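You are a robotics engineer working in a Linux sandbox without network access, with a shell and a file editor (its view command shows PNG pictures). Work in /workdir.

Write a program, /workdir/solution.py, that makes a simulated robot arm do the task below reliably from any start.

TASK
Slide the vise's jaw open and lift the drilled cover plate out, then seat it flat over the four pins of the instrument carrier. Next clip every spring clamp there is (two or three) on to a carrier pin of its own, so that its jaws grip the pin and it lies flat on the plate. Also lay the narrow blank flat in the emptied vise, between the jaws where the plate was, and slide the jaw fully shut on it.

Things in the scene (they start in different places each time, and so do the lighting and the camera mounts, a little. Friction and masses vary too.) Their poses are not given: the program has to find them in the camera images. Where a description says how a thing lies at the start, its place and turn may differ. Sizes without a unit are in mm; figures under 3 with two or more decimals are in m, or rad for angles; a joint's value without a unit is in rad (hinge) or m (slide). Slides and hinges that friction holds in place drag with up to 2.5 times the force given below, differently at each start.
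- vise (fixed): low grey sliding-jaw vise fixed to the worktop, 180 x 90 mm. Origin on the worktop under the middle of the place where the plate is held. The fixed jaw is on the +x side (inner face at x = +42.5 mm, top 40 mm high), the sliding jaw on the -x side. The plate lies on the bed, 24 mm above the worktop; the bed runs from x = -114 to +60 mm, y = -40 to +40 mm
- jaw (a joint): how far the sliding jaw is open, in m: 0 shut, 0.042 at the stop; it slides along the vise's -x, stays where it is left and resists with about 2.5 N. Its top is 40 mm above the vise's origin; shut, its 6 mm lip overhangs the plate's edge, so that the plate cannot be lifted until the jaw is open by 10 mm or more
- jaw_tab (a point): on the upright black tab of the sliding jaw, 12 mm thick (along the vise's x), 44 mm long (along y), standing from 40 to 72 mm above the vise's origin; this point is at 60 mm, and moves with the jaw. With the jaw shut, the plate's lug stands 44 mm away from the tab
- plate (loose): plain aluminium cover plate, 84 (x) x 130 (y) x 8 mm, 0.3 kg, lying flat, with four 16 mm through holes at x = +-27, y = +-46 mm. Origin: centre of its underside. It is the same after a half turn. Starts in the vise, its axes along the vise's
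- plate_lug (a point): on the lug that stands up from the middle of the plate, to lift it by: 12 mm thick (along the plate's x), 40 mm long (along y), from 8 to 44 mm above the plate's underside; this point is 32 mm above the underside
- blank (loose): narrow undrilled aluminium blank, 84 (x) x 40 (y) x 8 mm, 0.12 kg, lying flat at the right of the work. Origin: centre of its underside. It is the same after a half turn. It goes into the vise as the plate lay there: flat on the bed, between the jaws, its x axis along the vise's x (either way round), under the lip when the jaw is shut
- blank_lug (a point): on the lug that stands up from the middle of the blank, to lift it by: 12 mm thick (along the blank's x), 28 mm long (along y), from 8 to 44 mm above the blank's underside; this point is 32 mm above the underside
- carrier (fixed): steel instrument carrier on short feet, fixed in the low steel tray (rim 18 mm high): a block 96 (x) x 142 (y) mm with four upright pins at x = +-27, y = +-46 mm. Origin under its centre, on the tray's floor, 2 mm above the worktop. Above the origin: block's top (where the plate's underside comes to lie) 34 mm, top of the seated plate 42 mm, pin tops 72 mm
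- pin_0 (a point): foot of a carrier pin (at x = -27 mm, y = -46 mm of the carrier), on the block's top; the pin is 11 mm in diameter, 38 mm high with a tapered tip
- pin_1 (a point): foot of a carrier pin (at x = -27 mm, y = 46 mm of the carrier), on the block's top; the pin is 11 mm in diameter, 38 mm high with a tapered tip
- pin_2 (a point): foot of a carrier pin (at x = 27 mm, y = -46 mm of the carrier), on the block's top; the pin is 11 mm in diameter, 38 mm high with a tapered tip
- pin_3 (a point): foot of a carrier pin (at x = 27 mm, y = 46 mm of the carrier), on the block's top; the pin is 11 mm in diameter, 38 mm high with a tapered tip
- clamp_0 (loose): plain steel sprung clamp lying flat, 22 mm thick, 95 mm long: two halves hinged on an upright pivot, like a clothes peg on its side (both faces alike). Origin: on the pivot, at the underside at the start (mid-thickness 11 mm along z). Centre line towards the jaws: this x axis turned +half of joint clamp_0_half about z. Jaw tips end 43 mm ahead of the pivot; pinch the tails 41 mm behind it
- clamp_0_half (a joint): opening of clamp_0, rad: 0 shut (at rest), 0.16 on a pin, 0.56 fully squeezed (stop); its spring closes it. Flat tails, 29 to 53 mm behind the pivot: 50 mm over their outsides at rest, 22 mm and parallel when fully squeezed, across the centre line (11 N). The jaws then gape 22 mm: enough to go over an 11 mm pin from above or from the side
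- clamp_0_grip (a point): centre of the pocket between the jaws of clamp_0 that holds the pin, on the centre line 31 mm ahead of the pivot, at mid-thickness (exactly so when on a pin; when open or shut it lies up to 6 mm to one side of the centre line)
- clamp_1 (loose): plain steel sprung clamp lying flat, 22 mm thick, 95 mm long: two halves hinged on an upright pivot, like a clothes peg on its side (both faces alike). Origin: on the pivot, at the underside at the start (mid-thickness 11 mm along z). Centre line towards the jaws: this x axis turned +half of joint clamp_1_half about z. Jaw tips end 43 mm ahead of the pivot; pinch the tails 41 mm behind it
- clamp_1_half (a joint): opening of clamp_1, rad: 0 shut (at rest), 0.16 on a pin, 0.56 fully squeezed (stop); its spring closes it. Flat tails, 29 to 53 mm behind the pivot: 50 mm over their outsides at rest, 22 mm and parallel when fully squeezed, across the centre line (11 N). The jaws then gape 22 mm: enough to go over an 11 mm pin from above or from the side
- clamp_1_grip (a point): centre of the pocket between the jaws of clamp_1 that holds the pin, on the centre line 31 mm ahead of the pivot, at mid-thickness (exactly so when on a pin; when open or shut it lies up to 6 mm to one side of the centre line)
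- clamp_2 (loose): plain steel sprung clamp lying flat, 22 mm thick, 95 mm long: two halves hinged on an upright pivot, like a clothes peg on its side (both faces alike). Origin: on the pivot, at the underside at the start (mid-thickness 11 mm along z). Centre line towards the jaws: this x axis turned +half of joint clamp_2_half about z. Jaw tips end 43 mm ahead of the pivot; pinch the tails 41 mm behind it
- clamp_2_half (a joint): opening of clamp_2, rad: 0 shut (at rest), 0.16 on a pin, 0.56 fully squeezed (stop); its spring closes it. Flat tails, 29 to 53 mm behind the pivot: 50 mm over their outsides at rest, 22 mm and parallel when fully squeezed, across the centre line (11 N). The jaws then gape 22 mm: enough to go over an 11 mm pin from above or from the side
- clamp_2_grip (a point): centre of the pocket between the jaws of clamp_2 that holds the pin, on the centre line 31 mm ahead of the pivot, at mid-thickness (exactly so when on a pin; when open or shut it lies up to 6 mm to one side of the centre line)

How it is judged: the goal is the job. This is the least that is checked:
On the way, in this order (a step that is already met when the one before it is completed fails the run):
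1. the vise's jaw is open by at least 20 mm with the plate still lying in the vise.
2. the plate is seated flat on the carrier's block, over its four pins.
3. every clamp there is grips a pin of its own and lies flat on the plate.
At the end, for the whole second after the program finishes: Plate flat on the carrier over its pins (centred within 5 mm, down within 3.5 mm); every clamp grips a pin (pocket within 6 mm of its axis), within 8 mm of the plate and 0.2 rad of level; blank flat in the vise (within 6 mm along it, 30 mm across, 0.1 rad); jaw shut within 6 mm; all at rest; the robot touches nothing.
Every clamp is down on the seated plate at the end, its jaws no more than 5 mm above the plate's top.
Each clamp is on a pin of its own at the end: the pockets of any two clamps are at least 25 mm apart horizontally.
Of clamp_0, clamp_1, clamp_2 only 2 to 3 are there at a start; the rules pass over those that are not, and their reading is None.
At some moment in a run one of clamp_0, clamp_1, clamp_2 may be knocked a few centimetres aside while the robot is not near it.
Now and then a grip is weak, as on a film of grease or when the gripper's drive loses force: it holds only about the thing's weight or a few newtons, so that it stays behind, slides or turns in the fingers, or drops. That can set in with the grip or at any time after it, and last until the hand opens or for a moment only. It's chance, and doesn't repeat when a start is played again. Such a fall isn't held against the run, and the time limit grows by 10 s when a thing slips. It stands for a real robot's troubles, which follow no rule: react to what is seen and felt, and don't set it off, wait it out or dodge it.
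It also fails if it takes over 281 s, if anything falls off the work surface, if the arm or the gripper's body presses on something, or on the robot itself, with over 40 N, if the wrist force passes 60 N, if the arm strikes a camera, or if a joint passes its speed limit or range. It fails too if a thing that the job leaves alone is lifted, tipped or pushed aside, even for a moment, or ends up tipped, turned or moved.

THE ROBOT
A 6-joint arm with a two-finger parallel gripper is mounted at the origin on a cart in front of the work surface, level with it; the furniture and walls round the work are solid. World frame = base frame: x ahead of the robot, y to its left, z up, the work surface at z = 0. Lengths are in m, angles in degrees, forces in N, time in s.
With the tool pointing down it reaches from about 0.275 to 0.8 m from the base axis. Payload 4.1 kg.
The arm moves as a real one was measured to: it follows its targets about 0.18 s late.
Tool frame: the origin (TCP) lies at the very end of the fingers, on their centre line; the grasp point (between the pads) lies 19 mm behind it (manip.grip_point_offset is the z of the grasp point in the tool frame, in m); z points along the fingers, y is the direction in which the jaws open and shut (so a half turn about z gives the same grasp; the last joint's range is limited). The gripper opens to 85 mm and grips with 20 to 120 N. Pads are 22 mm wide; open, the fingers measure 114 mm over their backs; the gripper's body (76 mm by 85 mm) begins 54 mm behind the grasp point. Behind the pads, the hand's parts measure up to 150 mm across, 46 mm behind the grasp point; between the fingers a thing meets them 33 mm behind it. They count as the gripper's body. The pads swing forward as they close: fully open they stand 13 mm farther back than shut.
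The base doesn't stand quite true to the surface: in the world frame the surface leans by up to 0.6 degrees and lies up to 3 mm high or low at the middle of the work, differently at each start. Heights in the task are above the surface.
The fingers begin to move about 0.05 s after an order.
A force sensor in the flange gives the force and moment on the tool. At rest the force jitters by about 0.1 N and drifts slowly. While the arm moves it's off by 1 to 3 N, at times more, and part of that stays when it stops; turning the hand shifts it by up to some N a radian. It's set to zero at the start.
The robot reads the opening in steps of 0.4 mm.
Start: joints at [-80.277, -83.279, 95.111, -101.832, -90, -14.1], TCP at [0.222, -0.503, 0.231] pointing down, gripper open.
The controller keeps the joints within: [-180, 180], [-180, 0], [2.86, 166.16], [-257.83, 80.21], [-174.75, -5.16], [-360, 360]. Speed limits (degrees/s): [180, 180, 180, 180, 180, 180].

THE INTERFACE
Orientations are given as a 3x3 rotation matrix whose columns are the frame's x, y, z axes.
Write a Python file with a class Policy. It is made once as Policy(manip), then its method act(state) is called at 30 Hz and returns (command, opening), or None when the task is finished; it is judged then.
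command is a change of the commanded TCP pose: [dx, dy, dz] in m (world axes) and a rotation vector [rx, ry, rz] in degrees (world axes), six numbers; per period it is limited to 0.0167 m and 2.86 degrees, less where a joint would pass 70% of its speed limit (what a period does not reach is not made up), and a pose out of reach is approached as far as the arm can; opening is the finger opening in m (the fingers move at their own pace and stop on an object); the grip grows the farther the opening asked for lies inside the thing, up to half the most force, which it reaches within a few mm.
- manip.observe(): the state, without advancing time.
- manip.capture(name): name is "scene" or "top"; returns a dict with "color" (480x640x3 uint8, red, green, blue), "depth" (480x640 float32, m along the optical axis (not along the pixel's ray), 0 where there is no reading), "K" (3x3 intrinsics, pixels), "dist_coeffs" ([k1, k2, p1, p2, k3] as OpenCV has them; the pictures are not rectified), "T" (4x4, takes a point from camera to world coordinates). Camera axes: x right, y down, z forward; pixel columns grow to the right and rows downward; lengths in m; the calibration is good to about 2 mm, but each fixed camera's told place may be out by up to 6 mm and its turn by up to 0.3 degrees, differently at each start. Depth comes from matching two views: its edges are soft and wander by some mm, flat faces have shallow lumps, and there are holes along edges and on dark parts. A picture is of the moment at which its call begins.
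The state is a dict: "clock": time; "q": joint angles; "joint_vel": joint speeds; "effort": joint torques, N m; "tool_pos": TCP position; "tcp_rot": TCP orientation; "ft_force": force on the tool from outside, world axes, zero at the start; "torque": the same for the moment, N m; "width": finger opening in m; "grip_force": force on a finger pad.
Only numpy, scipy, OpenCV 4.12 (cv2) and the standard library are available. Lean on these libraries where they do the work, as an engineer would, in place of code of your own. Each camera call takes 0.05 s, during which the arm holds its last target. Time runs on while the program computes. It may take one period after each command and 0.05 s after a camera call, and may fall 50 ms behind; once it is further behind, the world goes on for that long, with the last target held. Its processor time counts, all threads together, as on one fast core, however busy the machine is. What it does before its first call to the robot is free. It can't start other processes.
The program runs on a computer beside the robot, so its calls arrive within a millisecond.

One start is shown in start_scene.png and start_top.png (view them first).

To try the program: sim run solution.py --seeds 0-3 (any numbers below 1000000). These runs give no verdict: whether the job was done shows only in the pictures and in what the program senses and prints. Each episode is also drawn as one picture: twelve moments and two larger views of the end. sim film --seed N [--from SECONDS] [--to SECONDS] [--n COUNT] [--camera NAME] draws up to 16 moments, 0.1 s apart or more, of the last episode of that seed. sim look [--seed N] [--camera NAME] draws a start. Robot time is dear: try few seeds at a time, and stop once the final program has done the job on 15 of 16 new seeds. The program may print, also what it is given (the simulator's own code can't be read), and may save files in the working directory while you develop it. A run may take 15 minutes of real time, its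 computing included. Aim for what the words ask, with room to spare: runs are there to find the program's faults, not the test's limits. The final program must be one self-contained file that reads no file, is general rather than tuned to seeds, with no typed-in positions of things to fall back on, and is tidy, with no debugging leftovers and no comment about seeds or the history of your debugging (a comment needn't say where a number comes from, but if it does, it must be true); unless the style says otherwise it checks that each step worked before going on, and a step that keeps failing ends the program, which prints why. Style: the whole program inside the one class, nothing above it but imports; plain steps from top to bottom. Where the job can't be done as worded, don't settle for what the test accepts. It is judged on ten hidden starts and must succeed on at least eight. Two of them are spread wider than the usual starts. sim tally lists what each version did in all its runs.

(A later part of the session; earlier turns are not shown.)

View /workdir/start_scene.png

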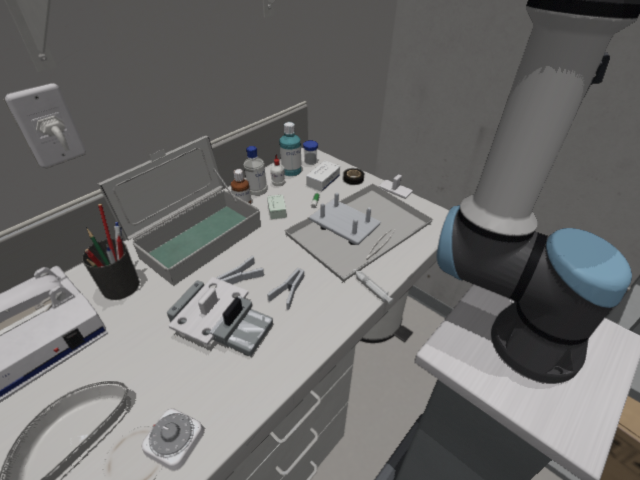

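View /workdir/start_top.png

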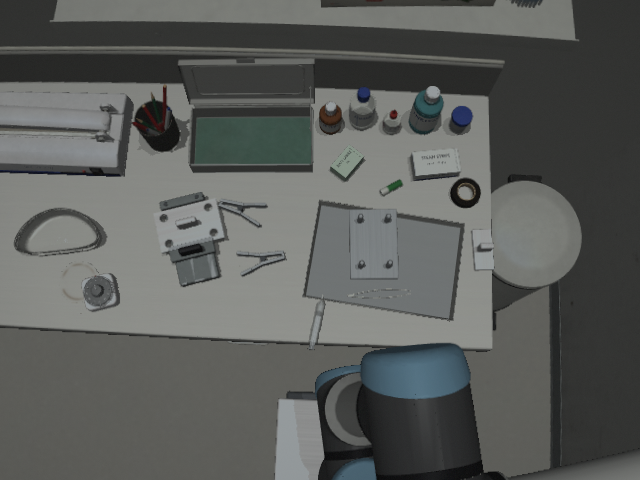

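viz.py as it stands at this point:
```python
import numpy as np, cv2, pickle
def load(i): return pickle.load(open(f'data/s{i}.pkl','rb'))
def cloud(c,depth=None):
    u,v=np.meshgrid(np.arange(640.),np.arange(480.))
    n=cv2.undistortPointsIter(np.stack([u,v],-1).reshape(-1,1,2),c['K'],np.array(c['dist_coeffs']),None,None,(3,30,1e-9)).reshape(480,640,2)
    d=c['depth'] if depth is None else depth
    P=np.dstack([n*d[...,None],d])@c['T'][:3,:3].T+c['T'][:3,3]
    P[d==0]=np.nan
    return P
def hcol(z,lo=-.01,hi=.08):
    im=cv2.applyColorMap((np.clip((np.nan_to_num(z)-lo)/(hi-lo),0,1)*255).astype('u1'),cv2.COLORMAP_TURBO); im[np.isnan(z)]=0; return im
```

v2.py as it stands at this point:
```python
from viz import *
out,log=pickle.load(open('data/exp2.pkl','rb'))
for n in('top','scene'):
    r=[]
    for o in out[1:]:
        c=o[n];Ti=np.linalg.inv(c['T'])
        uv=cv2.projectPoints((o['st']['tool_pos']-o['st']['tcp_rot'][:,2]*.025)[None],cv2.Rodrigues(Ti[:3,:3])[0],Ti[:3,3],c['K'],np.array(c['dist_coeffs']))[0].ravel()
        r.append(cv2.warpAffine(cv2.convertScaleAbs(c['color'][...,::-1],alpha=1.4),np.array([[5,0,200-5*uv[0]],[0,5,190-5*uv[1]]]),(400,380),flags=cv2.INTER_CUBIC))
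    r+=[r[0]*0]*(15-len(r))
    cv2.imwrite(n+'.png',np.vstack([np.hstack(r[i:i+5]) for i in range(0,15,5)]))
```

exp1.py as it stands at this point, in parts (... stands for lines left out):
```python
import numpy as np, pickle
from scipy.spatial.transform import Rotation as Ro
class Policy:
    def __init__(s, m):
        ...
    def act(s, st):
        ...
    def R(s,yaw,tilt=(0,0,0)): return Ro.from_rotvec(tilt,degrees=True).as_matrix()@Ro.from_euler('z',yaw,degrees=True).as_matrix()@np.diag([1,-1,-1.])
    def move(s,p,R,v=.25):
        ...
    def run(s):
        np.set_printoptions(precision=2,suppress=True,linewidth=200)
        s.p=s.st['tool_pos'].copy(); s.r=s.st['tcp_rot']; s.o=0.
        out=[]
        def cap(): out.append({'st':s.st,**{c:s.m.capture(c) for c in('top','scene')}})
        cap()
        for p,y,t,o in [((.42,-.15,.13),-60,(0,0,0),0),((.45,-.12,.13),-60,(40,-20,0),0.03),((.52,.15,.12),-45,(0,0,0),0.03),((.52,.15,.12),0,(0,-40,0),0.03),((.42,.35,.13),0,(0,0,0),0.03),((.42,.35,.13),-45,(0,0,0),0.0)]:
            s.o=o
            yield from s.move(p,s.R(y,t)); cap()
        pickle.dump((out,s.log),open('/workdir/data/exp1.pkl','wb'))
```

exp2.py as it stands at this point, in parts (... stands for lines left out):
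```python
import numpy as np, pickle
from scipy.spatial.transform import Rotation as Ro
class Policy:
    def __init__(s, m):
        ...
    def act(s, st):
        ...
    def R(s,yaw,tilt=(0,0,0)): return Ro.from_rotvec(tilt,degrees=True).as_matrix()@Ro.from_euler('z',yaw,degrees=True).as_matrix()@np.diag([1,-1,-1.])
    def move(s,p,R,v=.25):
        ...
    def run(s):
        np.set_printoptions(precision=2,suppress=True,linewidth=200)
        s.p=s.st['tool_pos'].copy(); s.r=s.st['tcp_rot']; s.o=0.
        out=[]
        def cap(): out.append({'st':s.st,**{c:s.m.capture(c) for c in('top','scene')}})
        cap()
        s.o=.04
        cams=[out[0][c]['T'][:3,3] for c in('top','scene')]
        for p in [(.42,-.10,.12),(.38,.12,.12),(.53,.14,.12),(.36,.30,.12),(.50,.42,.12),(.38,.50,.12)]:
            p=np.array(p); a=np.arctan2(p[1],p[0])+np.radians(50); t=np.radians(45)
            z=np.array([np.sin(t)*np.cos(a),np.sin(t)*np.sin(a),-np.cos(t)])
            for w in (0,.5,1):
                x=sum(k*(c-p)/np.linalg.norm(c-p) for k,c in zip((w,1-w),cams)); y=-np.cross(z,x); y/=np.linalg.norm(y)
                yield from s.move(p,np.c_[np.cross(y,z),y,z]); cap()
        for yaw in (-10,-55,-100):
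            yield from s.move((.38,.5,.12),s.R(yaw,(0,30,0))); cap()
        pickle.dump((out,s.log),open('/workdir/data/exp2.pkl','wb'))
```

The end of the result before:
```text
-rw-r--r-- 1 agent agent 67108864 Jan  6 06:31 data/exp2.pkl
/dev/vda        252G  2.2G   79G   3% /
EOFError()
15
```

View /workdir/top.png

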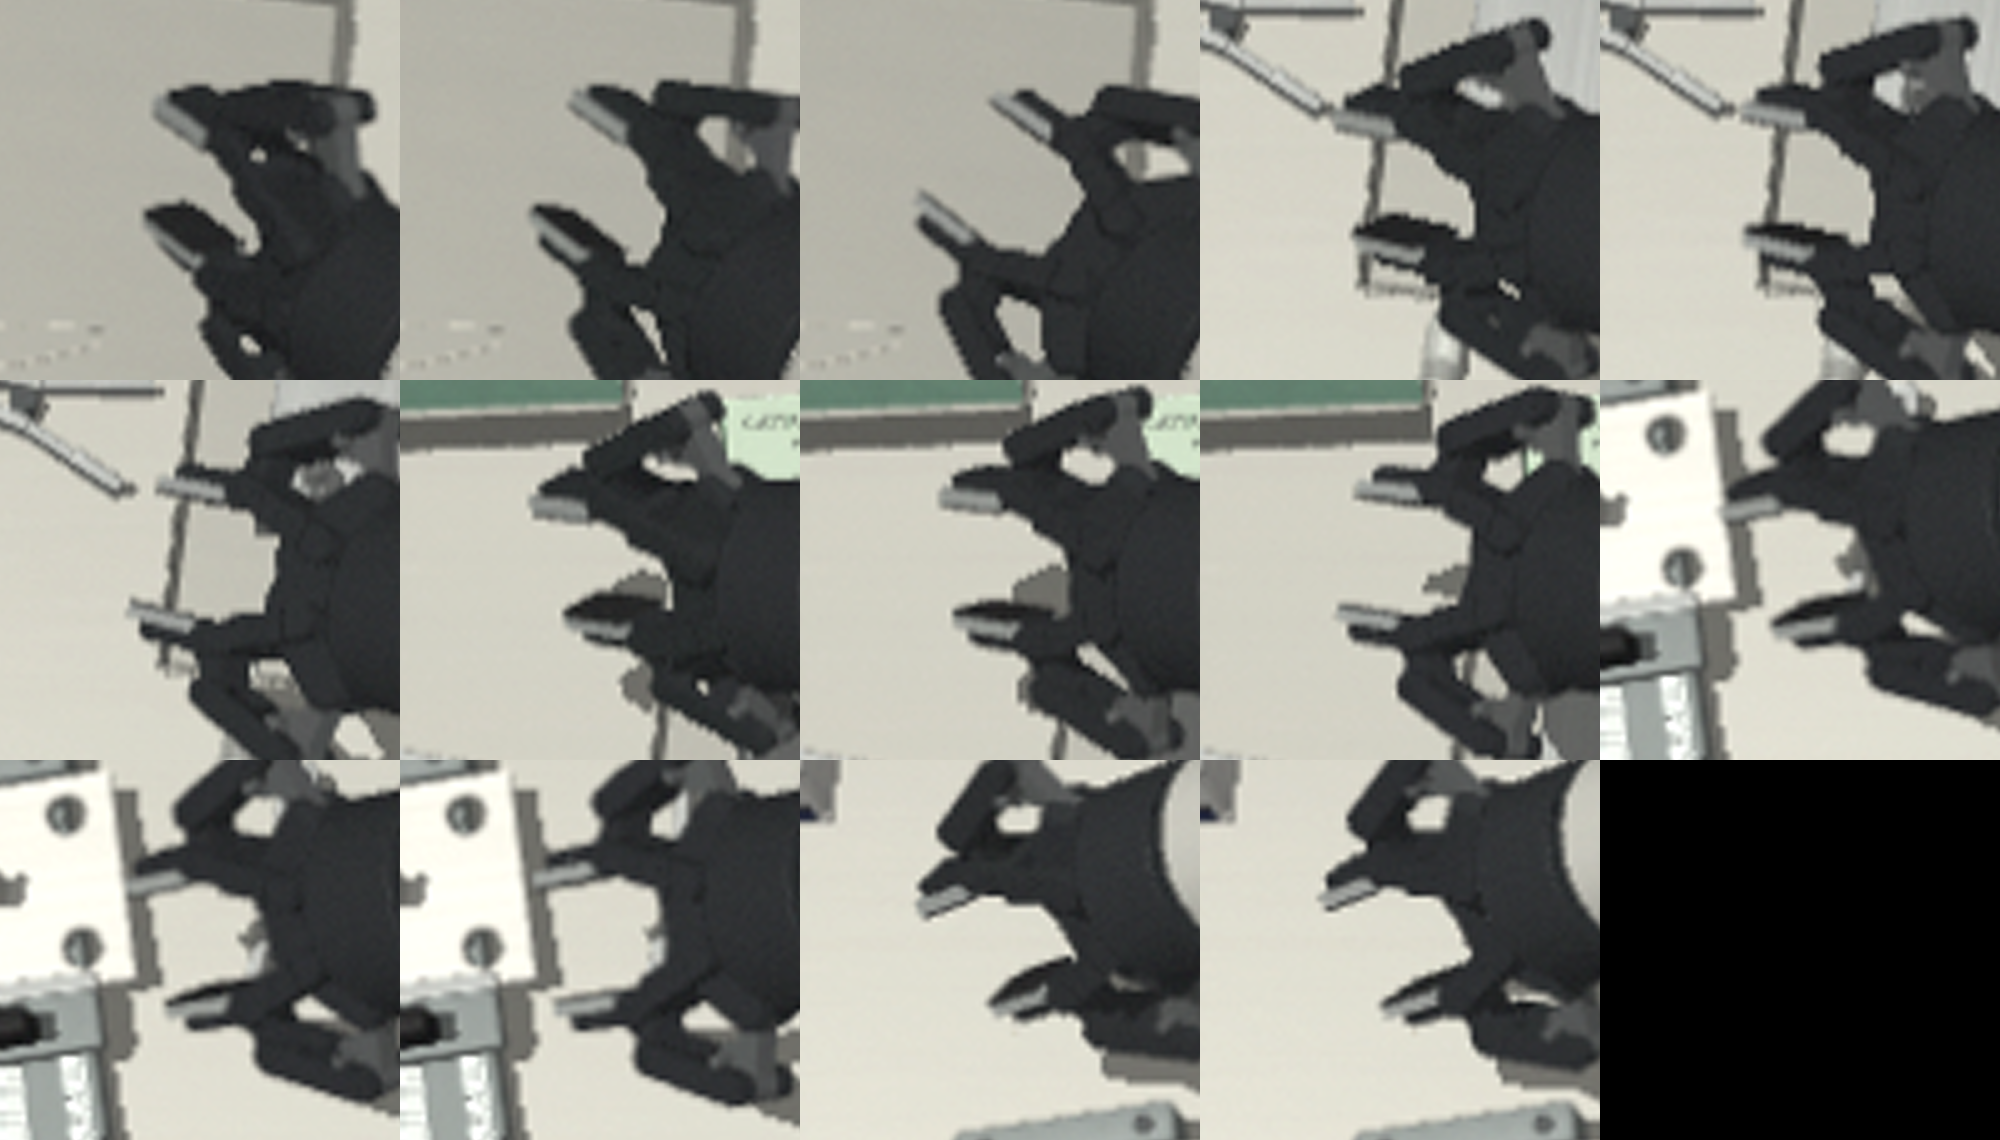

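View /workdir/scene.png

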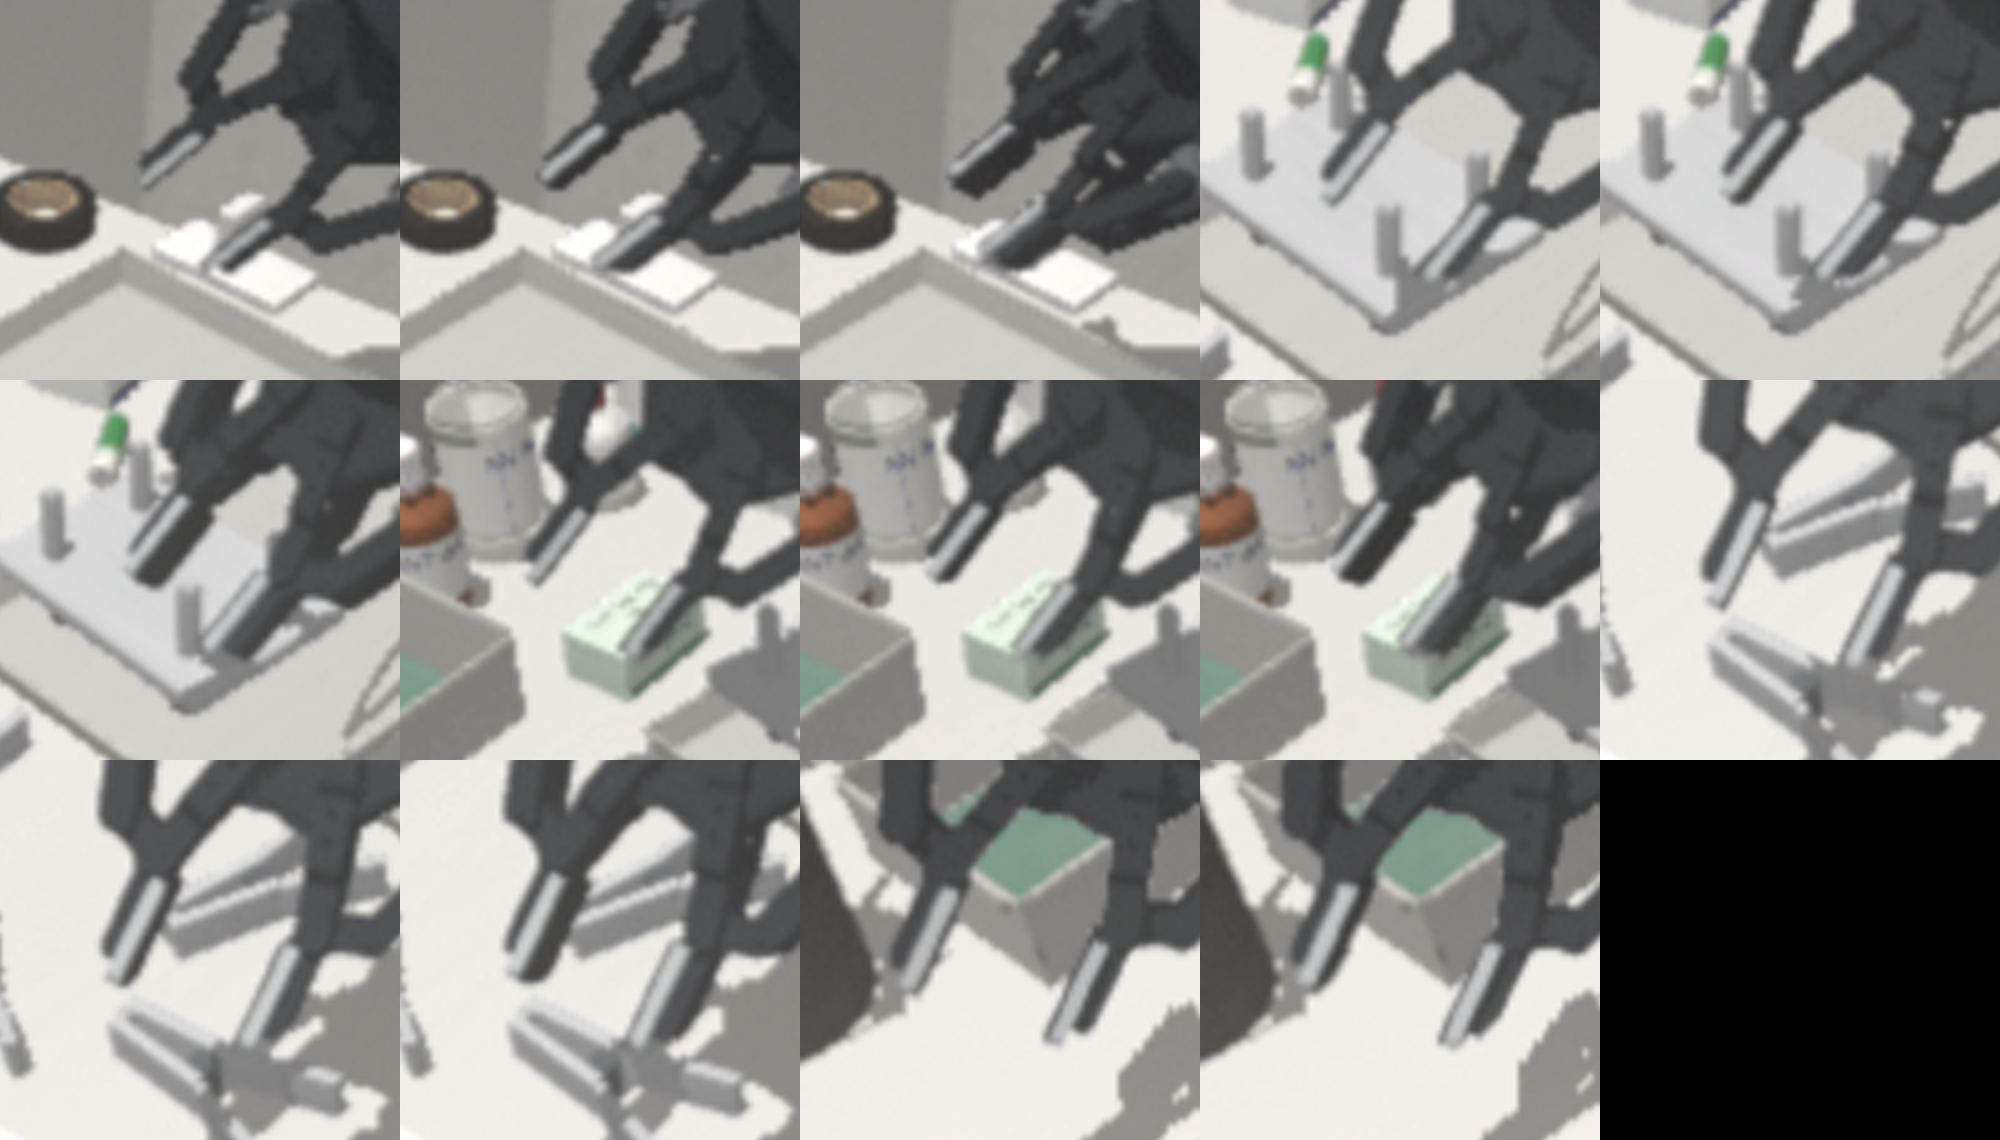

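```bash
cd /workdir; cat > vis.py <<'E'
    # ------------------------------------------------------------------ poses

    @staticmethod
    def pose(x=0.0, y=0.0, z=0.0, yaw=0.0):
        c, s = np.cos(np.radians(yaw)), np.sin(np.radians(yaw))
        return np.array([[c, -s, 0, x], [s, c, 0, y], [0, 0, 1, z], [0, 0, 0, 1.0]])

    @staticmethod
    def nudged(T, shift=(0, 0, 0), turn=(0, 0, 0)):
        """T shifted, and turned about its own origin, both in the parent's axes."""
        out = T.copy()
        out[:3, :3] = cv2.Rodrigues(np.radians(turn))[0] @ T[:3, :3]
        out[:3, 3] += shift
        return out

    @staticmethod
    def apply(T, points):
        return np.asarray(points) @ T[:3, :3].T + T[:3, 3]

    @staticmethod
    def yaw(T):
        return np.degrees(np.arctan2(T[1, 0], T[0, 0]))

    @staticmethod
    def tilt(T):
        return np.degrees(np.arccos(np.clip(T[2, 2], -1, 1)))

    @staticmethod
    def wrap(angle, period=360):
        return (angle + period / 2) % period - period / 2

    # ------------------------------------------------------------------ shapes

    @staticmethod
    def box(x0, x1, y0, y1, z0, z1):
        return np.array([(x0, y0), (x1, y0), (x1, y1), (x0, y1)], float), z0, z1

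    @staticmethod
    def cylinder(x, y, radius, z0, z1):
        a = np.arange(12) * np.pi / 6
        return np.c_[x + radius * np.cos(a), y + radius * np.sin(a)], z0, z1

    def shape(self, prisms, holes=(), step=3.0):
        """Edge samples, bounding planes and surface samples of a union of convex upright prisms."""
        up = np.array([0, 0, 1.0])
        edges, planes, starts, skin = [], [], [], []

        def add_edge(a, b, n1, n2, rounded=False):
            count = max(1, round(norm(b - a) / step))
            for f in (np.arange(count) + 0.5) / count:
                edges.append(np.concatenate([a + f * (b - a), (b - a) / norm(b - a), n1, n2, [rounded]]))

        for outline, z0, z1 in prisms:
            starts.append(len(planes))
            planes += [(0, 0, 1, z1), (0, 0, -1, -z0)]
            corners = np.c_[outline, np.zeros(len(outline))]
            for a, b in zip(corners, np.roll(corners, -1, 0)):
                side = np.cross(b - a, up) / norm(b - a)
                side *= np.sign(side @ (a - corners.mean(0)))
                planes.append((*side, side @ a))
                add_edge(a + z1 * up, b + z1 * up, side, up)
                add_edge(a + z0 * up, b + z0 * up, side, -up)
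            sides = np.array(planes[-len(outline):])[:, :3]
            for i, a in enumerate(corners):
                add_edge(a + z0 * up, a + z1 * up, sides[i], sides[i - 1], len(outline) > 4)
            low, high = np.r_[outline.min(0), z0], np.r_[outline.max(0), z1]
            axes = [np.linspace(a, b, int((b - a) / 3) + 2) for a, b in zip(low, high)]
            grid = np.stack(np.meshgrid(*axes), -1).reshape(-1, 3)
            own = np.array(planes[starts[-1]:])
            skin.append(grid[abs((grid @ own[:, :3].T - own[:, 3]).max(1) + 0.8) < 1.2])
        for outline, _, z1 in holes:
            corners = np.c_[outline, np.full(len(outline), z1)]
            for a, b in zip(corners, np.roll(corners, -1, 0)):
                add_edge(a, b, up, up)
        edges, planes = np.array(edges), np.array(planes)

        def inside(p):
            return (np.maximum.reduceat(p @ planes[:, :3].T - planes[:, 3], starts, 1) < -0.01).any(1)

        p, n1, n2 = edges[:, :3], 0.4 * edges[:, 6:9], 0.4 * edges[:, 9:12]
        seam = (inside(p + n1 - n2) | inside(p - n1 + n2)) & ~inside(p + n1 + n2)
        edges = edges[~seam]
        return SimpleNamespace(points=edges[:, :3], along=edges[:, 3:6], n1=edges[:, 6:9], n2=edges[:, 9:12],
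                               rounded=edges[:, 12] > 0, planes=planes, starts=starts, prisms=prisms,
                               skin=np.vstack(skin))

    @staticmethod
    def setback(width):
        """How far the fingertips stand behind the TCP at this opening."""
        return 57.2 - np.sqrt(57.5 ** 2 - (width / 2 - 5.75) ** 2)

    def finger_prisms(self, width):
        y, z = width / 2, -self.setback(width)
        return [prism for s in (1, -1) for prism in (
            self.box(-11, 11, s * (y + self.F[0]), s * (y + self.F[1]), z - self.F[2], z - self.F[3]),
            self.box(-self.F[4], self.F[4], s * (y + self.F[1]), s * (y + self.F[5]), z - self.F[2], z - self.F[6]))]

    # ------------------------------------------------------------------ edges in the pictures

    def prepare(self, name, shot):
        """A camera shot with its colour gradients as a structure tensor."""
        colour = shot["color"].astype(np.float32)
        colour *= 100 / np.percentile(colour[::8, ::8], 85)
        gx, gy = (cv2.Scharr(colour, cv2.CV_32F, dx, 1 - dx, scale=1 / 32) for dx in (1, 0))
        mean = np.full((1, 3), 1 / 3)
        tensor = cv2.merge([cv2.transform(g, mean) for g in (gx * gx, 2 * gx * gy, gy * gy)])
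        return SimpleNamespace(camera=self.cameras[name], colour=colour, tensor=tensor, depth=shot["depth"] * 1000)

    def describe_camera(self, shot):
        T = np.array(shot["T"], float)
        T[:3, 3] *= 1000
        K, dist = np.array(shot["K"], float), np.array(shot["dist_coeffs"], float)
        rows, cols = shot["depth"].shape
        pixels = np.stack(np.meshgrid(np.arange(cols), np.arange(rows)), -1).astype(np.float32)
        rays = cv2.undistortPoints(pixels.reshape(-1, 1, 2), K, dist).reshape(rows, cols, 2)
        return SimpleNamespace(T=T, K=K, dist=dist, rays=np.dstack([rays, np.ones((rows, cols), np.float32)]))

    @staticmethod
    def project(camera, points):
        p = (points - camera.T[:3, 3]) @ camera.T[:3, :3]
        x, y = p[..., 0] / p[..., 2], p[..., 1] / p[..., 2]
        k1, k2, p1, p2, k3 = camera.dist
        r2 = x * x + y * y
        gain = 1 + r2 * (k1 + r2 * (k2 + r2 * k3)) + 2 * p1 * y + 2 * p2 * x
        return np.stack([x * gain + p2 * r2, y * gain + p1 * r2], -1) @ camera.K[:2, :2].T + camera.K[:2, 2]

    @staticmethod
    def sample(image, pixels):
        return cv2.remap(image, pixels.astype(np.float32, copy=False), None, cv2.INTER_LINEAR)

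    def hidden(self, points, eye, shape, T):
        """Which points have the shape at T between them and the eye."""
        back = inv(T)
        p, eye = self.apply(back, points), self.apply(back, eye)
        rate = (eye - p) @ shape.planes[:, :3].T + 1e-9
        t = (shape.planes[:, 3] - 0.2 - p @ shape.planes[:, :3].T) / rate
        enter = np.maximum.reduceat(np.where(rate < 0, t, 0), shape.starts, 1)
        leave = np.minimum.reduceat(np.where(rate > 0, t, 1), shape.starts, 1)
        return (enter < leave).any(1)

    def outline(self, view, shape, T, others=()):
        """Visible edge samples: world points, pixels, unit normals and d(pixel)/d(shift, turn)."""
        eye = view.camera.T[:3, 3]
        sight = self.apply(inv(T), eye) - shape.points
        front1, front2 = (sight * shape.n1).sum(1) > 0, (sight * shape.n2).sum(1) > 0
        keep = np.where(shape.rounded, front1 ^ front2, front1 | front2)
        points, along = self.apply(T, shape.points[keep]), shape.along[keep] @ T[:3, :3].T
        for body in [(shape, T), *others]:
            keep = ~self.hidden(points, eye, *body)
            points, along = points[keep], along[keep]
        axes = np.eye(3)[:, None]
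        moves = np.concatenate([[0 * along, along], axes + 0 * along, np.radians(np.cross(axes, points - T[:3, 3]))])
        pixels = self.project(view.camera, points + moves)
        normals = (pixels[1] - pixels[0])[:, ::-1] * (1, -1)
        length = norm(normals, axis=1, keepdims=True) + 1e-9
        return SimpleNamespace(points=points, pixels=pixels[0], normals=normals / length,
                               weights=length[:, 0], slopes=pixels[2:] - pixels[0])

    def contrast(self, view, pixels, normals):
        """Strength of the colour gradient across the edges, for rows of pixels."""
        nx, ny = normals.astype(np.float32).T
        g = self.sample(view.tensor, pixels)
        across = g[..., 0] * nx * nx + g[..., 1] * nx * ny + g[..., 2] * ny * ny
        return np.sqrt(np.maximum(2 * across - g[..., 0] - g[..., 2], 0))

    def scores(self, views, shape, T, steps=np.zeros((1, 6)), others=()):
        """How well the shape's edges lie on edges in the pictures, 0 to 1, for small steps away from T."""
        total, weight = np.zeros(len(steps)), 1e-9
        for view in views:
            line = self.outline(view, shape, T, others)
            if len(line.points):
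                moved = np.float32(steps) @ np.float32(line.slopes).reshape(6, -1)
                strength = self.contrast(view, moved.reshape(len(steps), -1, 2) + np.float32(line.pixels), line.normals)
                total += strength / (strength + 4) @ line.weights
                weight += line.weights.sum()
        return total / weight

    def edge_offsets(self, view, line, reach):
        """Distance in pixels from each edge sample to the picture's nearest strong edge, and its weight."""
        offsets = np.arange(-2 * reach - 1, 2 * reach + 1.1, 0.5)
        c = self.contrast(view, line.pixels + offsets[:, None, None] * line.normals, line.normals)
        before, here, after = c[:-4], c[2:-2], c[4:]
        peaks = here * (here >= c[1:-3]) * (here >= c[3:-1]) * np.exp(-0.5 * (offsets[2:-2, None] / reach) ** 2)
        best = peaks.argmax(0), np.arange(c.shape[1])
        bend = np.maximum(2 * here[best] - before[best] - after[best], 1e-3)
        offset = offsets[2:-2][best[0]] + np.clip(0.5 * (after[best] - before[best]) / bend, -0.6, 0.6)
        return offset, line.weights * (peaks[best] / (peaks[best] + 2)) ** 2 / (1 + (1.5 * offset / reach) ** 2)

    @staticmethod
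    def steps(**spans):
        """A grid of pose steps; each of x, y, z, yaw is given as (half range, spacing)."""
        axes = [np.arange(-spans[k][0], spans[k][0] + 1e-6, spans[k][1]) if k in spans else [0.0]
                for k in ("x", "y", "z", "roll", "pitch", "yaw")]
        return np.stack(np.meshgrid(*axes), -1).reshape(-1, 6)

    def refine(self, views, shape, T, free, others=(), reaches=(1.5, 1.2, 1, 1, 0.8)):
        """Pull the shape's edges on to those in the pictures, along the free axes of (shift, turn)."""
        for reach in reaches:
            A, b = 0.01 * np.eye(len(free)), np.zeros(len(free))
            for view in views:
                line = self.outline(view, shape, T, others)
                if len(line.points):
                    offset, weight = self.edge_offsets(view, line, reach)
                    J = (line.slopes * line.normals).sum(2)[free]
                    A += J * weight @ J.T
                    b += J * weight @ offset
            step = np.zeros(6)
            step[free] = np.linalg.solve(A, b)
            T = self.nudged(T, step[:3], step[3:])
        return T
E
cat > head.py <<'E'
from itertools import permutations, product
from types import SimpleNamespace

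import cv2
import numpy as np
from numpy.linalg import inv, norm
from scipy import ndimage
from scipy.spatial import cKDTree
from scipy.spatial.transform import Rotation


class Policy:
E
cat >> viz.py <<'E'
def crop(P,view,bodies,S=6,size=400,others=(),centre=None):
    ls=[P.outline(view,s,T,others) for s,T in bodies]
    uv=P.project(view.camera,P.apply(bodies[0][1],bodies[0][0].points).mean(0) if centre is None else centre)
    im=cv2.warpAffine(cv2.convertScaleAbs(view.colour[...,::-1],alpha=1.8),np.array([[S,0,size/2-S*uv[0]],[0,S,size/2-S*uv[1]]]),(size,size),flags=cv2.INTER_CUBIC)
    for l in ls:
        for p in (l.pixels-uv)*S+size/2: cv2.circle(im,tuple(np.round(p).astype(int)),1,(0,0,255),-1)
    return im
def sheet(ims,n,fn='a.png'):
    ims=list(ims)+[ims[0]*0]*(-len(ims)%n)
    cv2.imwrite(fn,np.vstack([np.hstack(ims[i:i+n]) for i in range(0,len(ims),n)]))
np.set_printoptions(precision=2,suppress=True,linewidth=200)
E
cat > t1.py <<'E'
from viz import *
exec(open('head.py').read()+open('vis.py').read())
P=Policy(); P.F=np.array([1,7.5,37.5,0,7.5,14,1.])
out,_=pickle.load(open('data/exp2.pkl','rb'))
o1,_=pickle.load(open('data/exp1.pkl','rb'))
P.cameras={n:P.describe_camera(out[0][n]) for n in('top','scene')}
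told={n:P.cameras[n].T.copy() for n in P.cameras}
def TT(st):
    T=np.eye(4);T[:3,:3]=st['tcp_rot'];T[:3,3]=st['tool_pos']*1e3;return T
obs={n:[(P.prepare(n,o[n]),TT(o['st']),o['st']['width']*1e3) for o in out[1:]+([o1[2],o1[4]] if n=='top' else [o1[2],o1[3],o1[5]])] for n in P.cameras}
def cal(n,ob,first):
    cam=P.cameras[n]; sh={w:P.shape(P.finger_prisms(w),step=2) for w in {o[2] for o in ob}}
    if first:
        cam.T=told[n].copy()
        st=P.steps(x=(18,1),y=(18,1)); st[:,:3]=st[:,:3]@cam.T[:3,:3].T
        s=sum(P.scores([v],sh[w],T,st) for v,T,w in ob); cam.T=P.nudged(cam.T,-st[s.argmax(),:3])
    for reach in (1.5,1.2,1,1,.8,.8,.8):
        x=np.r_[cam.T[:3,3]-told[n][:3,3],Rotation.from_matrix(cam.T[:3,:3]@told[n][:3,:3].T).as_rotvec(degrees=True)]
        A=np.diag([1/16]*3+[1/.04]*3)*.3;b=-A@x
        for v,T,w in ob:
            l=P.outline(v,sh[w],T);o,wt=P.edge_offsets(v,l,reach)
            J=-(l.slopes[:3]*l.normals).sum(2);J=np.vstack([J,np.radians(np.cross(l.points-cam.T[:3,3],J.T)).T])
            A+=J*wt@J.T;b+=J*wt@o
        d=np.linalg.solve(A,b);cam.T=P.nudged(cam.T,d[:3],d[3:])
    return x+d,np.mean([P.scores([v],sh[w],T) for v,T,w in ob])
for n in obs: print(n,cal(n,obs[n],1))
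from scipy.optimize import minimize
def f(F):
    P.F=F; sh={w:P.shape(P.finger_prisms(w),step=2) for w in {o[2] for n in obs for o in obs[n]}}
    return -np.mean([P.scores([v],sh[w],T) for n in obs for v,T,w in obs[n]])
F=P.F.copy()
for it in range(3):
    for i in range(7):
        ds=np.arange(-1,1.1,.25); F[i]+=ds[np.argmin([f(F+np.eye(7)[i]*d) for d in ds])]
    P.F=F.copy(); print(F)
    for n in obs: print(n,cal(n,obs[n],0))
ims=[]
for n in obs:
    for v,T,w in obs[n][1::2]: ims.append(crop(P,v,[(P.shape(P.finger_prisms(w),step=2),T)],8))
sheet(ims,4)
sh=P.shape(P.finger_prisms(40),step=2)
for a,b in list(zip(obs['top'],obs['scene']))[:14]: print(P.refine([a[0],b[0]],sh,a[1],[0,1,2])[:3,3]-a[1][:3,3])
pickle.dump({n:P.cameras[n].T for n in obs},open('data/cal0.pkl','wb'))
E
time python3 t1.py
```

View /workdir/a.png

```text
top (array([ 1.07,  1.59,  4.14, -0.07,  0.29,  0.37]), np.float64(0.49057299893456713))
scene (array([-0.18,  2.8 ,  3.35, -0.13,  0.17,  0.43]), np.float64(0.5616788853999723))
[ 0.75  7.25 37.25  1.    6.5  13.75  2.  ]
top (array([ 0.09,  2.29,  2.54, -0.12,  0.22,  0.36]), np.float64(0.5170651862831754))
scene (array([ 0.63,  3.08,  1.91, -0.2 ,  0.13,  0.37]), np.float64(0.5787704204899988))
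[ 0.5   7.   36.25  2.    6.25 13.5   3.  ]
top (array([-1.21,  2.09,  0.84, -0.11,  0.14,  0.35]), np.float64(0.5368791961888104))
scene (array([ 0.71,  2.97,  0.27, -0.22,  0.03,  0.33]), np.float64(0.5830562181753747))
[ 0.25  6.75 37.    2.75  6.25 13.5   3.75]
top (array([-2.66,  1.34, -0.37, -0.09,  0.07,  0.33]), np.float64(0.5428370884026827))
scene (array([ 0.58,  2.49, -1.17, -0.2 , -0.07,  0.32]), np.float64(0.5954501460378846))
[-0.51  0.06  1.09]
[-0.49 -0.12  0.78]
[-0.04 -1.09 -1.06]
[-0.27  0.1  -0.16]
[-0.11  0.12  0.03]
[-0.03 -0.39  0.15]
[ 0.17  0.39 -0.73]
[ 0.17  0.36 -0.29]
[ 0.61  0.29 -0.71]
[-0.11 -0.26  0.25]
[ 0.12  0.25 -0.5 ]
[ 0.34 -0.14 -0.27]
[-0.39 -0.6   1.13]
[-0.09 -0.14  0.35]

real	0m24.342s
user	0m24.411s
sys	0m2.448s
```

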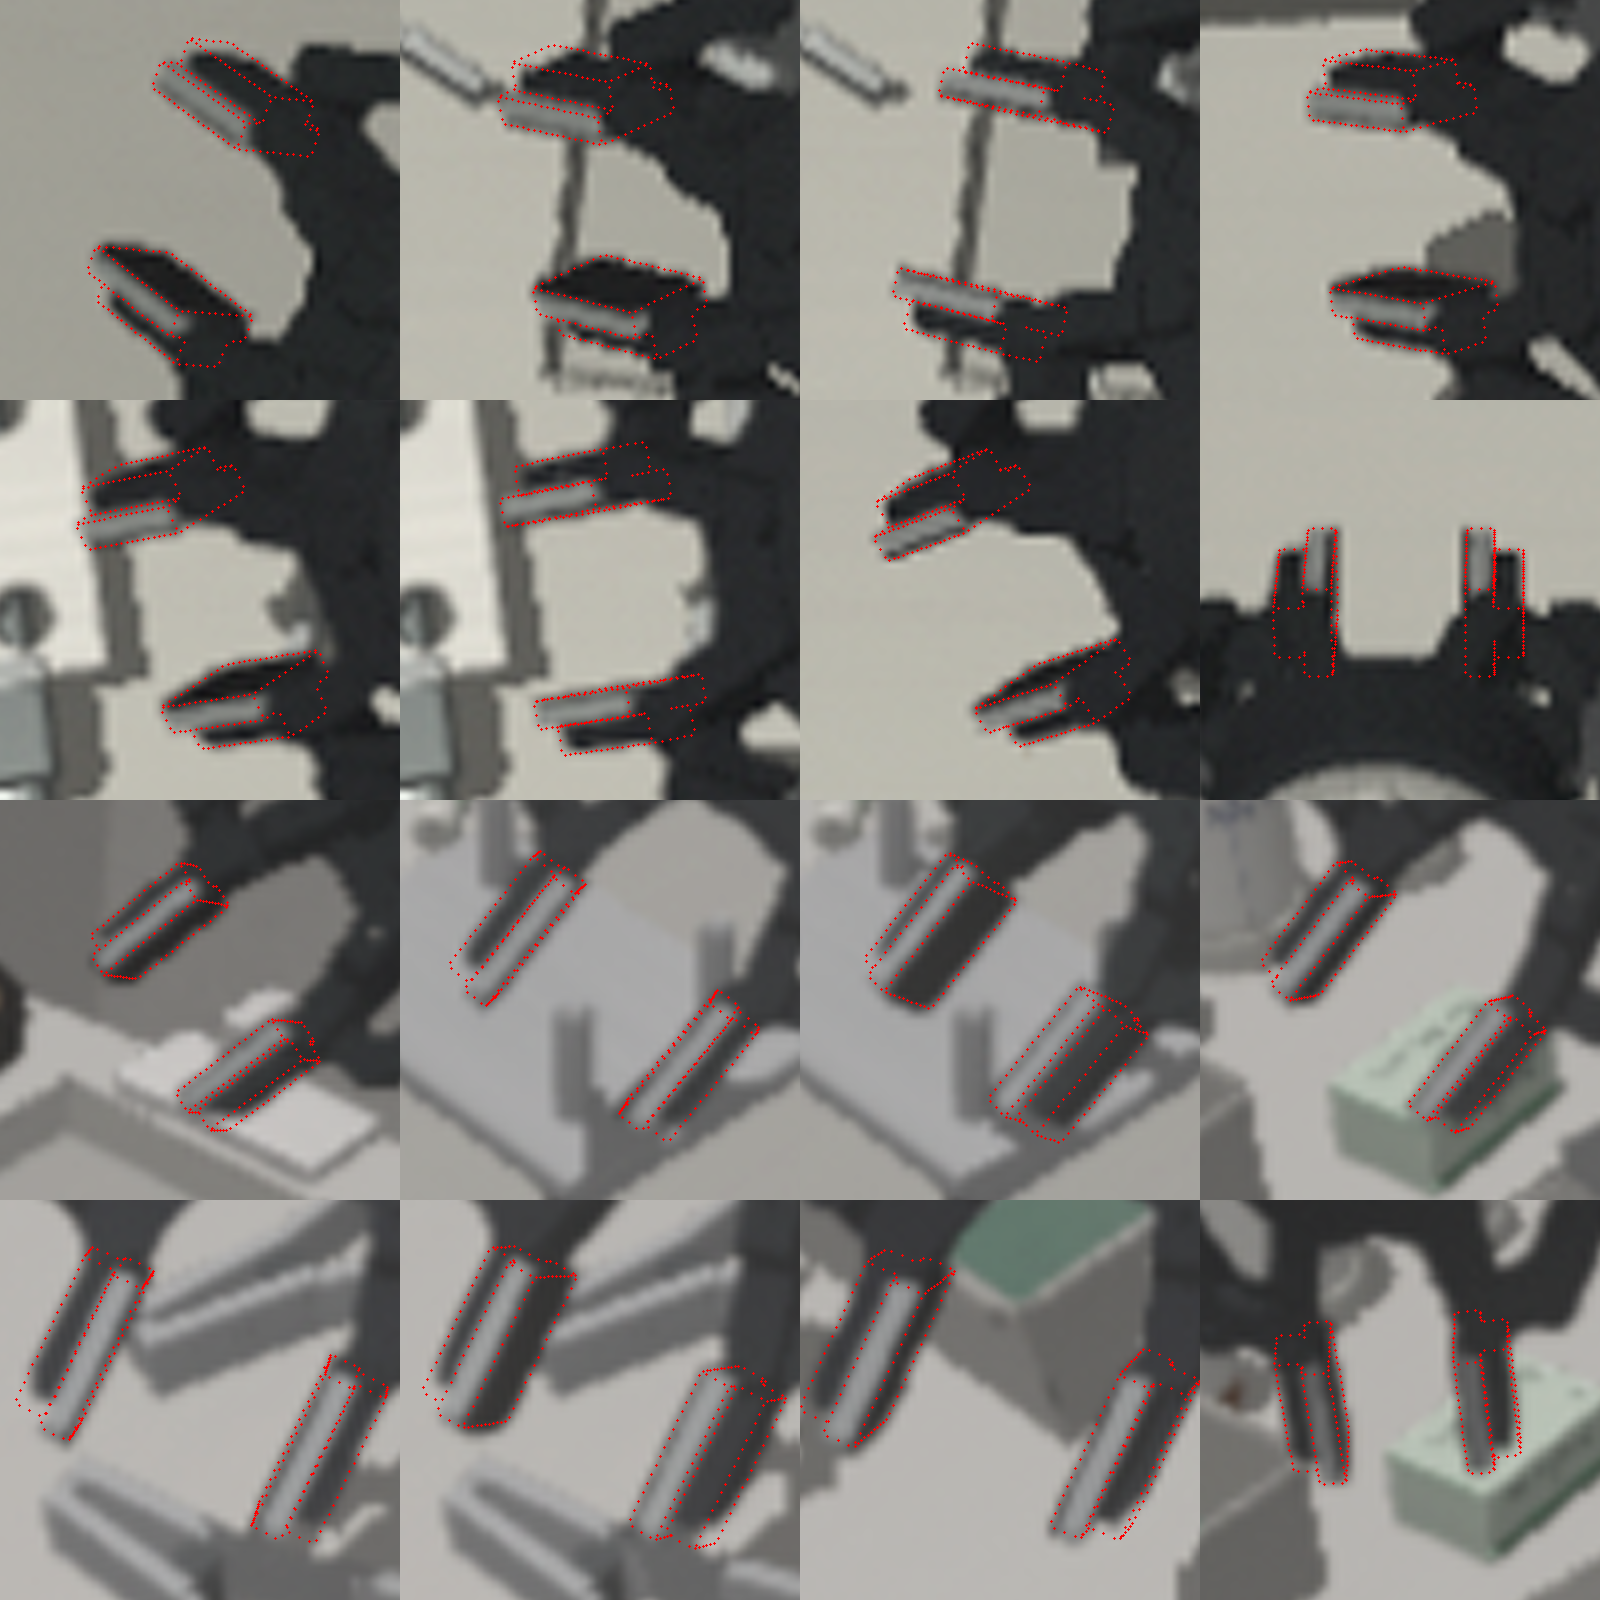

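```bash
cd /workdir; python3 - <<'E'
s=open('exp1.py').read()
i=s.index("        for p,y,t,o in")
s=s[:i]+'''        s.o=.04
        cams=[out[0][c]['T'][:3,3] for c in('top','scene')]
        for x,y,a in [(.42,-.08,50),(.54,.16,50),(.46,.42,50),(.38,.38,-150),(.40,.18,-150),(.50,-.08,-150)]:
            p=np.array([x,y,.125]); a=np.arctan2(p[1],p[0])+np.radians(a); t=np.radians(40)
            z=np.array([np.sin(t)*np.cos(a),np.sin(t)*np.sin(a),-np.cos(t)])
            x=sum((c-p)/np.linalg.norm(c-p) for c in cams); y=-np.cross(z,x); y/=np.linalg.norm(y)
            if y@s.r[:,1]<0: y=-y
            yield from s.move(p,np.c_[np.cross(y,z),y,z]); cap()
        pickle.dump((out,s.log),open('/workdir/data/c_%.6f.pkl'%cams[0][0],'wb'))
'''
open('exp3.py','w').write(s)
E
sim run exp3.py --seeds 0-2;  i=0; for k in $(grep KEY grab.log | awk '{print $2}'); do mv data/c_$k.pkl data/c$i.pkl 2>/dev/null; i=$((i+1)); done
sed -i "s/^def TT/out+=pickle.load(open('data\/c0.pkl','rb'))[0][1:]*1+pickle.load(open('data\/c0.pkl','rb'))[0][4:]*3\ndef TT/; s/obs\[n\]\[1::2\]/obs[n][14:20]/; s/sheet(ims,4)/sheet(ims,3)/; s/\[:14\]/[:20]/" t1.py; python3 t1.py
```

View /workdir/a.png

```text
seed 0: ran (13.83 s)
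  peaks (forces smoothed over 0.04 s; joint_speed as a share of its limit): {'wrist_N': 1.64, 'joint_speed': 0.44}
  printed:
    2.6 [-0.01 -0.03  0.01] [-0.  0.  0.] [ 1.63 -2.12  4.18] 0.039984 0.0 [ -57.01 -103.66  140.03 -121.17  -50.29   35.08]
    4.3667 [-0.02 -0.05  0.01] [-0. -0. -0.] [-0.29 -1.02  3.91] 0.039984 0.0 [ -16.72  -82.27  123.74 -137.13  -50.34   54.04]
    6.1333 [ 0.01 -0.04 -0.  ] [-0.  0. -0.] [-2.15 -1.17  4.11] 0.039984 0.0 [  12.89  -74.68  114.99 -138.99  -50.8    64.52]
    9.1333 [ 0.  0. -0.] [ 0. -0.  0.] [ 5.07 -6.37 -1.75] 0.039984 0.0 [  41.15  -57.26   76.45  -74.33 -110.98  183.9 ]
    10.6333 [-0.    0.04  0.  ] [-0.    0.    0.01] [ 4.55 -8.93 -1.03] 0.039984 0.0 [  19.73  -69.78   95.56  -81.12 -111.35  189.99]
    12.4333 [-0.02  0.03  0.  ] [-0.  0.  0.] [  1.29 -11.44  -1.18] 0.039984 0.0 [ -13.12  -61.3    82.89  -76.78 -111.09  192.04]
seed 1: ran (13.8 s)
  peaks (forces smoothed over 0.04 s; joint_speed as a share of its limit): {'wrist_N': 1.65, 'joint_speed': 0.44}
  printed:
    2.6 [-0.01 -0.02  0.  ] [-0.  0.  0.] [-3.54 -1.65 -2.86] 0.039984 0.0 [ -57.01 -103.66  140.03 -121.17  -50.29   36.05]
    4.3667 [-0.02 -0.04 -0.  ] [ 0. -0. -0.] [-1.15 -1.69 -2.61] 0.039984 0.0 [ -16.72  -82.27  123.74 -137.13  -50.34   55.35]
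    6.1333 [ 0.01 -0.04 -0.  ] [ 0. -0. -0.] [ 1.08 -0.38 -2.62] 0.039984 0.0 [  12.89  -74.68  114.99 -138.99  -50.8    66.32]
    9.1 [ 0.    0.   -0.01] [ 0. -0.  0.] [-4.27  3.47  2.06] 0.039984 0.0 [  41.15  -57.26   76.45  -74.33 -110.98  183.56]
    10.6 [0.   0.05 0.  ] [0.   0.   0.01] [-4.28  4.69  2.03] 0.039984 0.0 [  19.73  -69.78   95.56  -81.12 -111.35  190.36]
    12.4 [-0.02  0.03 -0.01] [0.   0.   0.01] [-4.29  5.56  2.04] 0.039984 0.0 [ -13.12  -61.3    82.89  -76.78 -111.09  192.84]
seed 2: ran (13.83 s)
  peaks (forces smoothed over 0.04 s; joint_speed as a share of its limit): {'wrist_N': 1.64, 'joint_speed': 0.44}
  printed:
    2.6 [-0.01 -0.02  0.  ] [-0.  0.  0.] [-0.94 -1.53 -0.19] 0.039984 0.0 [ -57.01 -103.66  140.03 -121.17  -50.29   34.83]
    4.3667 [-0.02 -0.04  0.  ] [ 0. -0. -0.] [ 0.13 -1.28  0.07] 0.039984 0.0 [ -16.72  -82.27  123.74 -137.13  -50.34   53.52]
    6.1333 [ 0.01 -0.04 -0.  ] [ 0. -0. -0.] [ 0.25 -0.05 -0.32] 0.039984 0.0 [  12.89  -74.68  114.99 -138.99  -50.8    63.85]
    9.1333 [ 0.    0.   -0.01] [ 0. -0.  0.] [-0.82 -0.41  0.61] 0.039984 0.0 [  41.15  -57.26   76.45  -74.33 -110.98  183.93]
    10.6333 [-0.    0.05  0.  ] [0.   0.   0.01] [-2.35 -0.1   0.21] 0.039984 0.0 [  19.73  -69.78   95.56  -81.12 -111.35  189.49]
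    12.4333 [-0.02  0.03 -0.01] [-0.  0.  0.] [-2.37  0.15  1.04] 0.039984 0.0 [ -13.12  -61.3    82.89  -76.78 -111.09  191.22]
seed 0 drawn, picture: /workdir/pics/film_13_0.png
seed 1 drawn, picture: /workdir/pics/film_13_1.png
seed 2 drawn, picture: /workdir/pics/film_13_2.png
3 run
top (array([ 2.17, -0.59,  2.85,  0.01,  0.33,  0.36]), np.float64(0.4251030924282291))
scene (array([-0.2 ,  1.35,  2.09, -0.06,  0.05,  0.42]), np.float64(0.5295020185298046))
[ 0.75  7.25 37.25  1.    6.5  14.    2.  ]
top (array([ 1.43,  0.59,  2.  , -0.05,  0.28,  0.35]), np.float64(0.4459788526499238))
scene (array([-0.38,  2.15, -1.14, -0.16, -0.13,  0.36]), np.float64(0.5467915585563562))
[ 0.5   7.25 36.5   1.5   6.25 14.    3.  ]
top (array([-0.12,  1.47,  1.37, -0.09,  0.2 ,  0.35]), np.float64(0.4575366172957339))
scene (array([-0.67,  2.14, -1.75, -0.17, -0.17,  0.36]), np.float64(0.5578427972787305))
[ 0.5   7.25 36.5   1.5   6.25 13.75  4.  ]
top (array([-0.79,  1.83,  0.74, -0.11,  0.16,  0.34]), np.float64(0.45914770929958676))
scene (array([-0.48,  2.36, -2.23, -0.19, -0.19,  0.34]), np.float64(0.5632767726747996))
[-0.6  -0.11  1.07]
[-0.58 -0.43  0.64]
[ 0.01 -1.26 -1.34]
[-0.29 -0.24 -0.26]
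[-0.2  -0.29  0.04]
[-0.01 -0.69 -0.32]
[-0.    0.21 -0.23]
[ 0.16  0.06 -0.14]
[ 0.66 -0.09 -0.77]
[ 0.24 -0.38 -0.48]
[ 0.41 -0.05 -1.03]
[ 0.64 -0.16 -1.33]
[ 0.05 -0.53  0.39]
[ 0.24  0.02 -0.29]
[-0.06 -0.31  0.29]
[-0.15 -0.37  0.89]
[ 0.74  0.27 -1.  ]
[ 0.02  0.07 -0.38]
[-0.19  0.06  0.66]
[-0.05 -0.07 -0.34]
```

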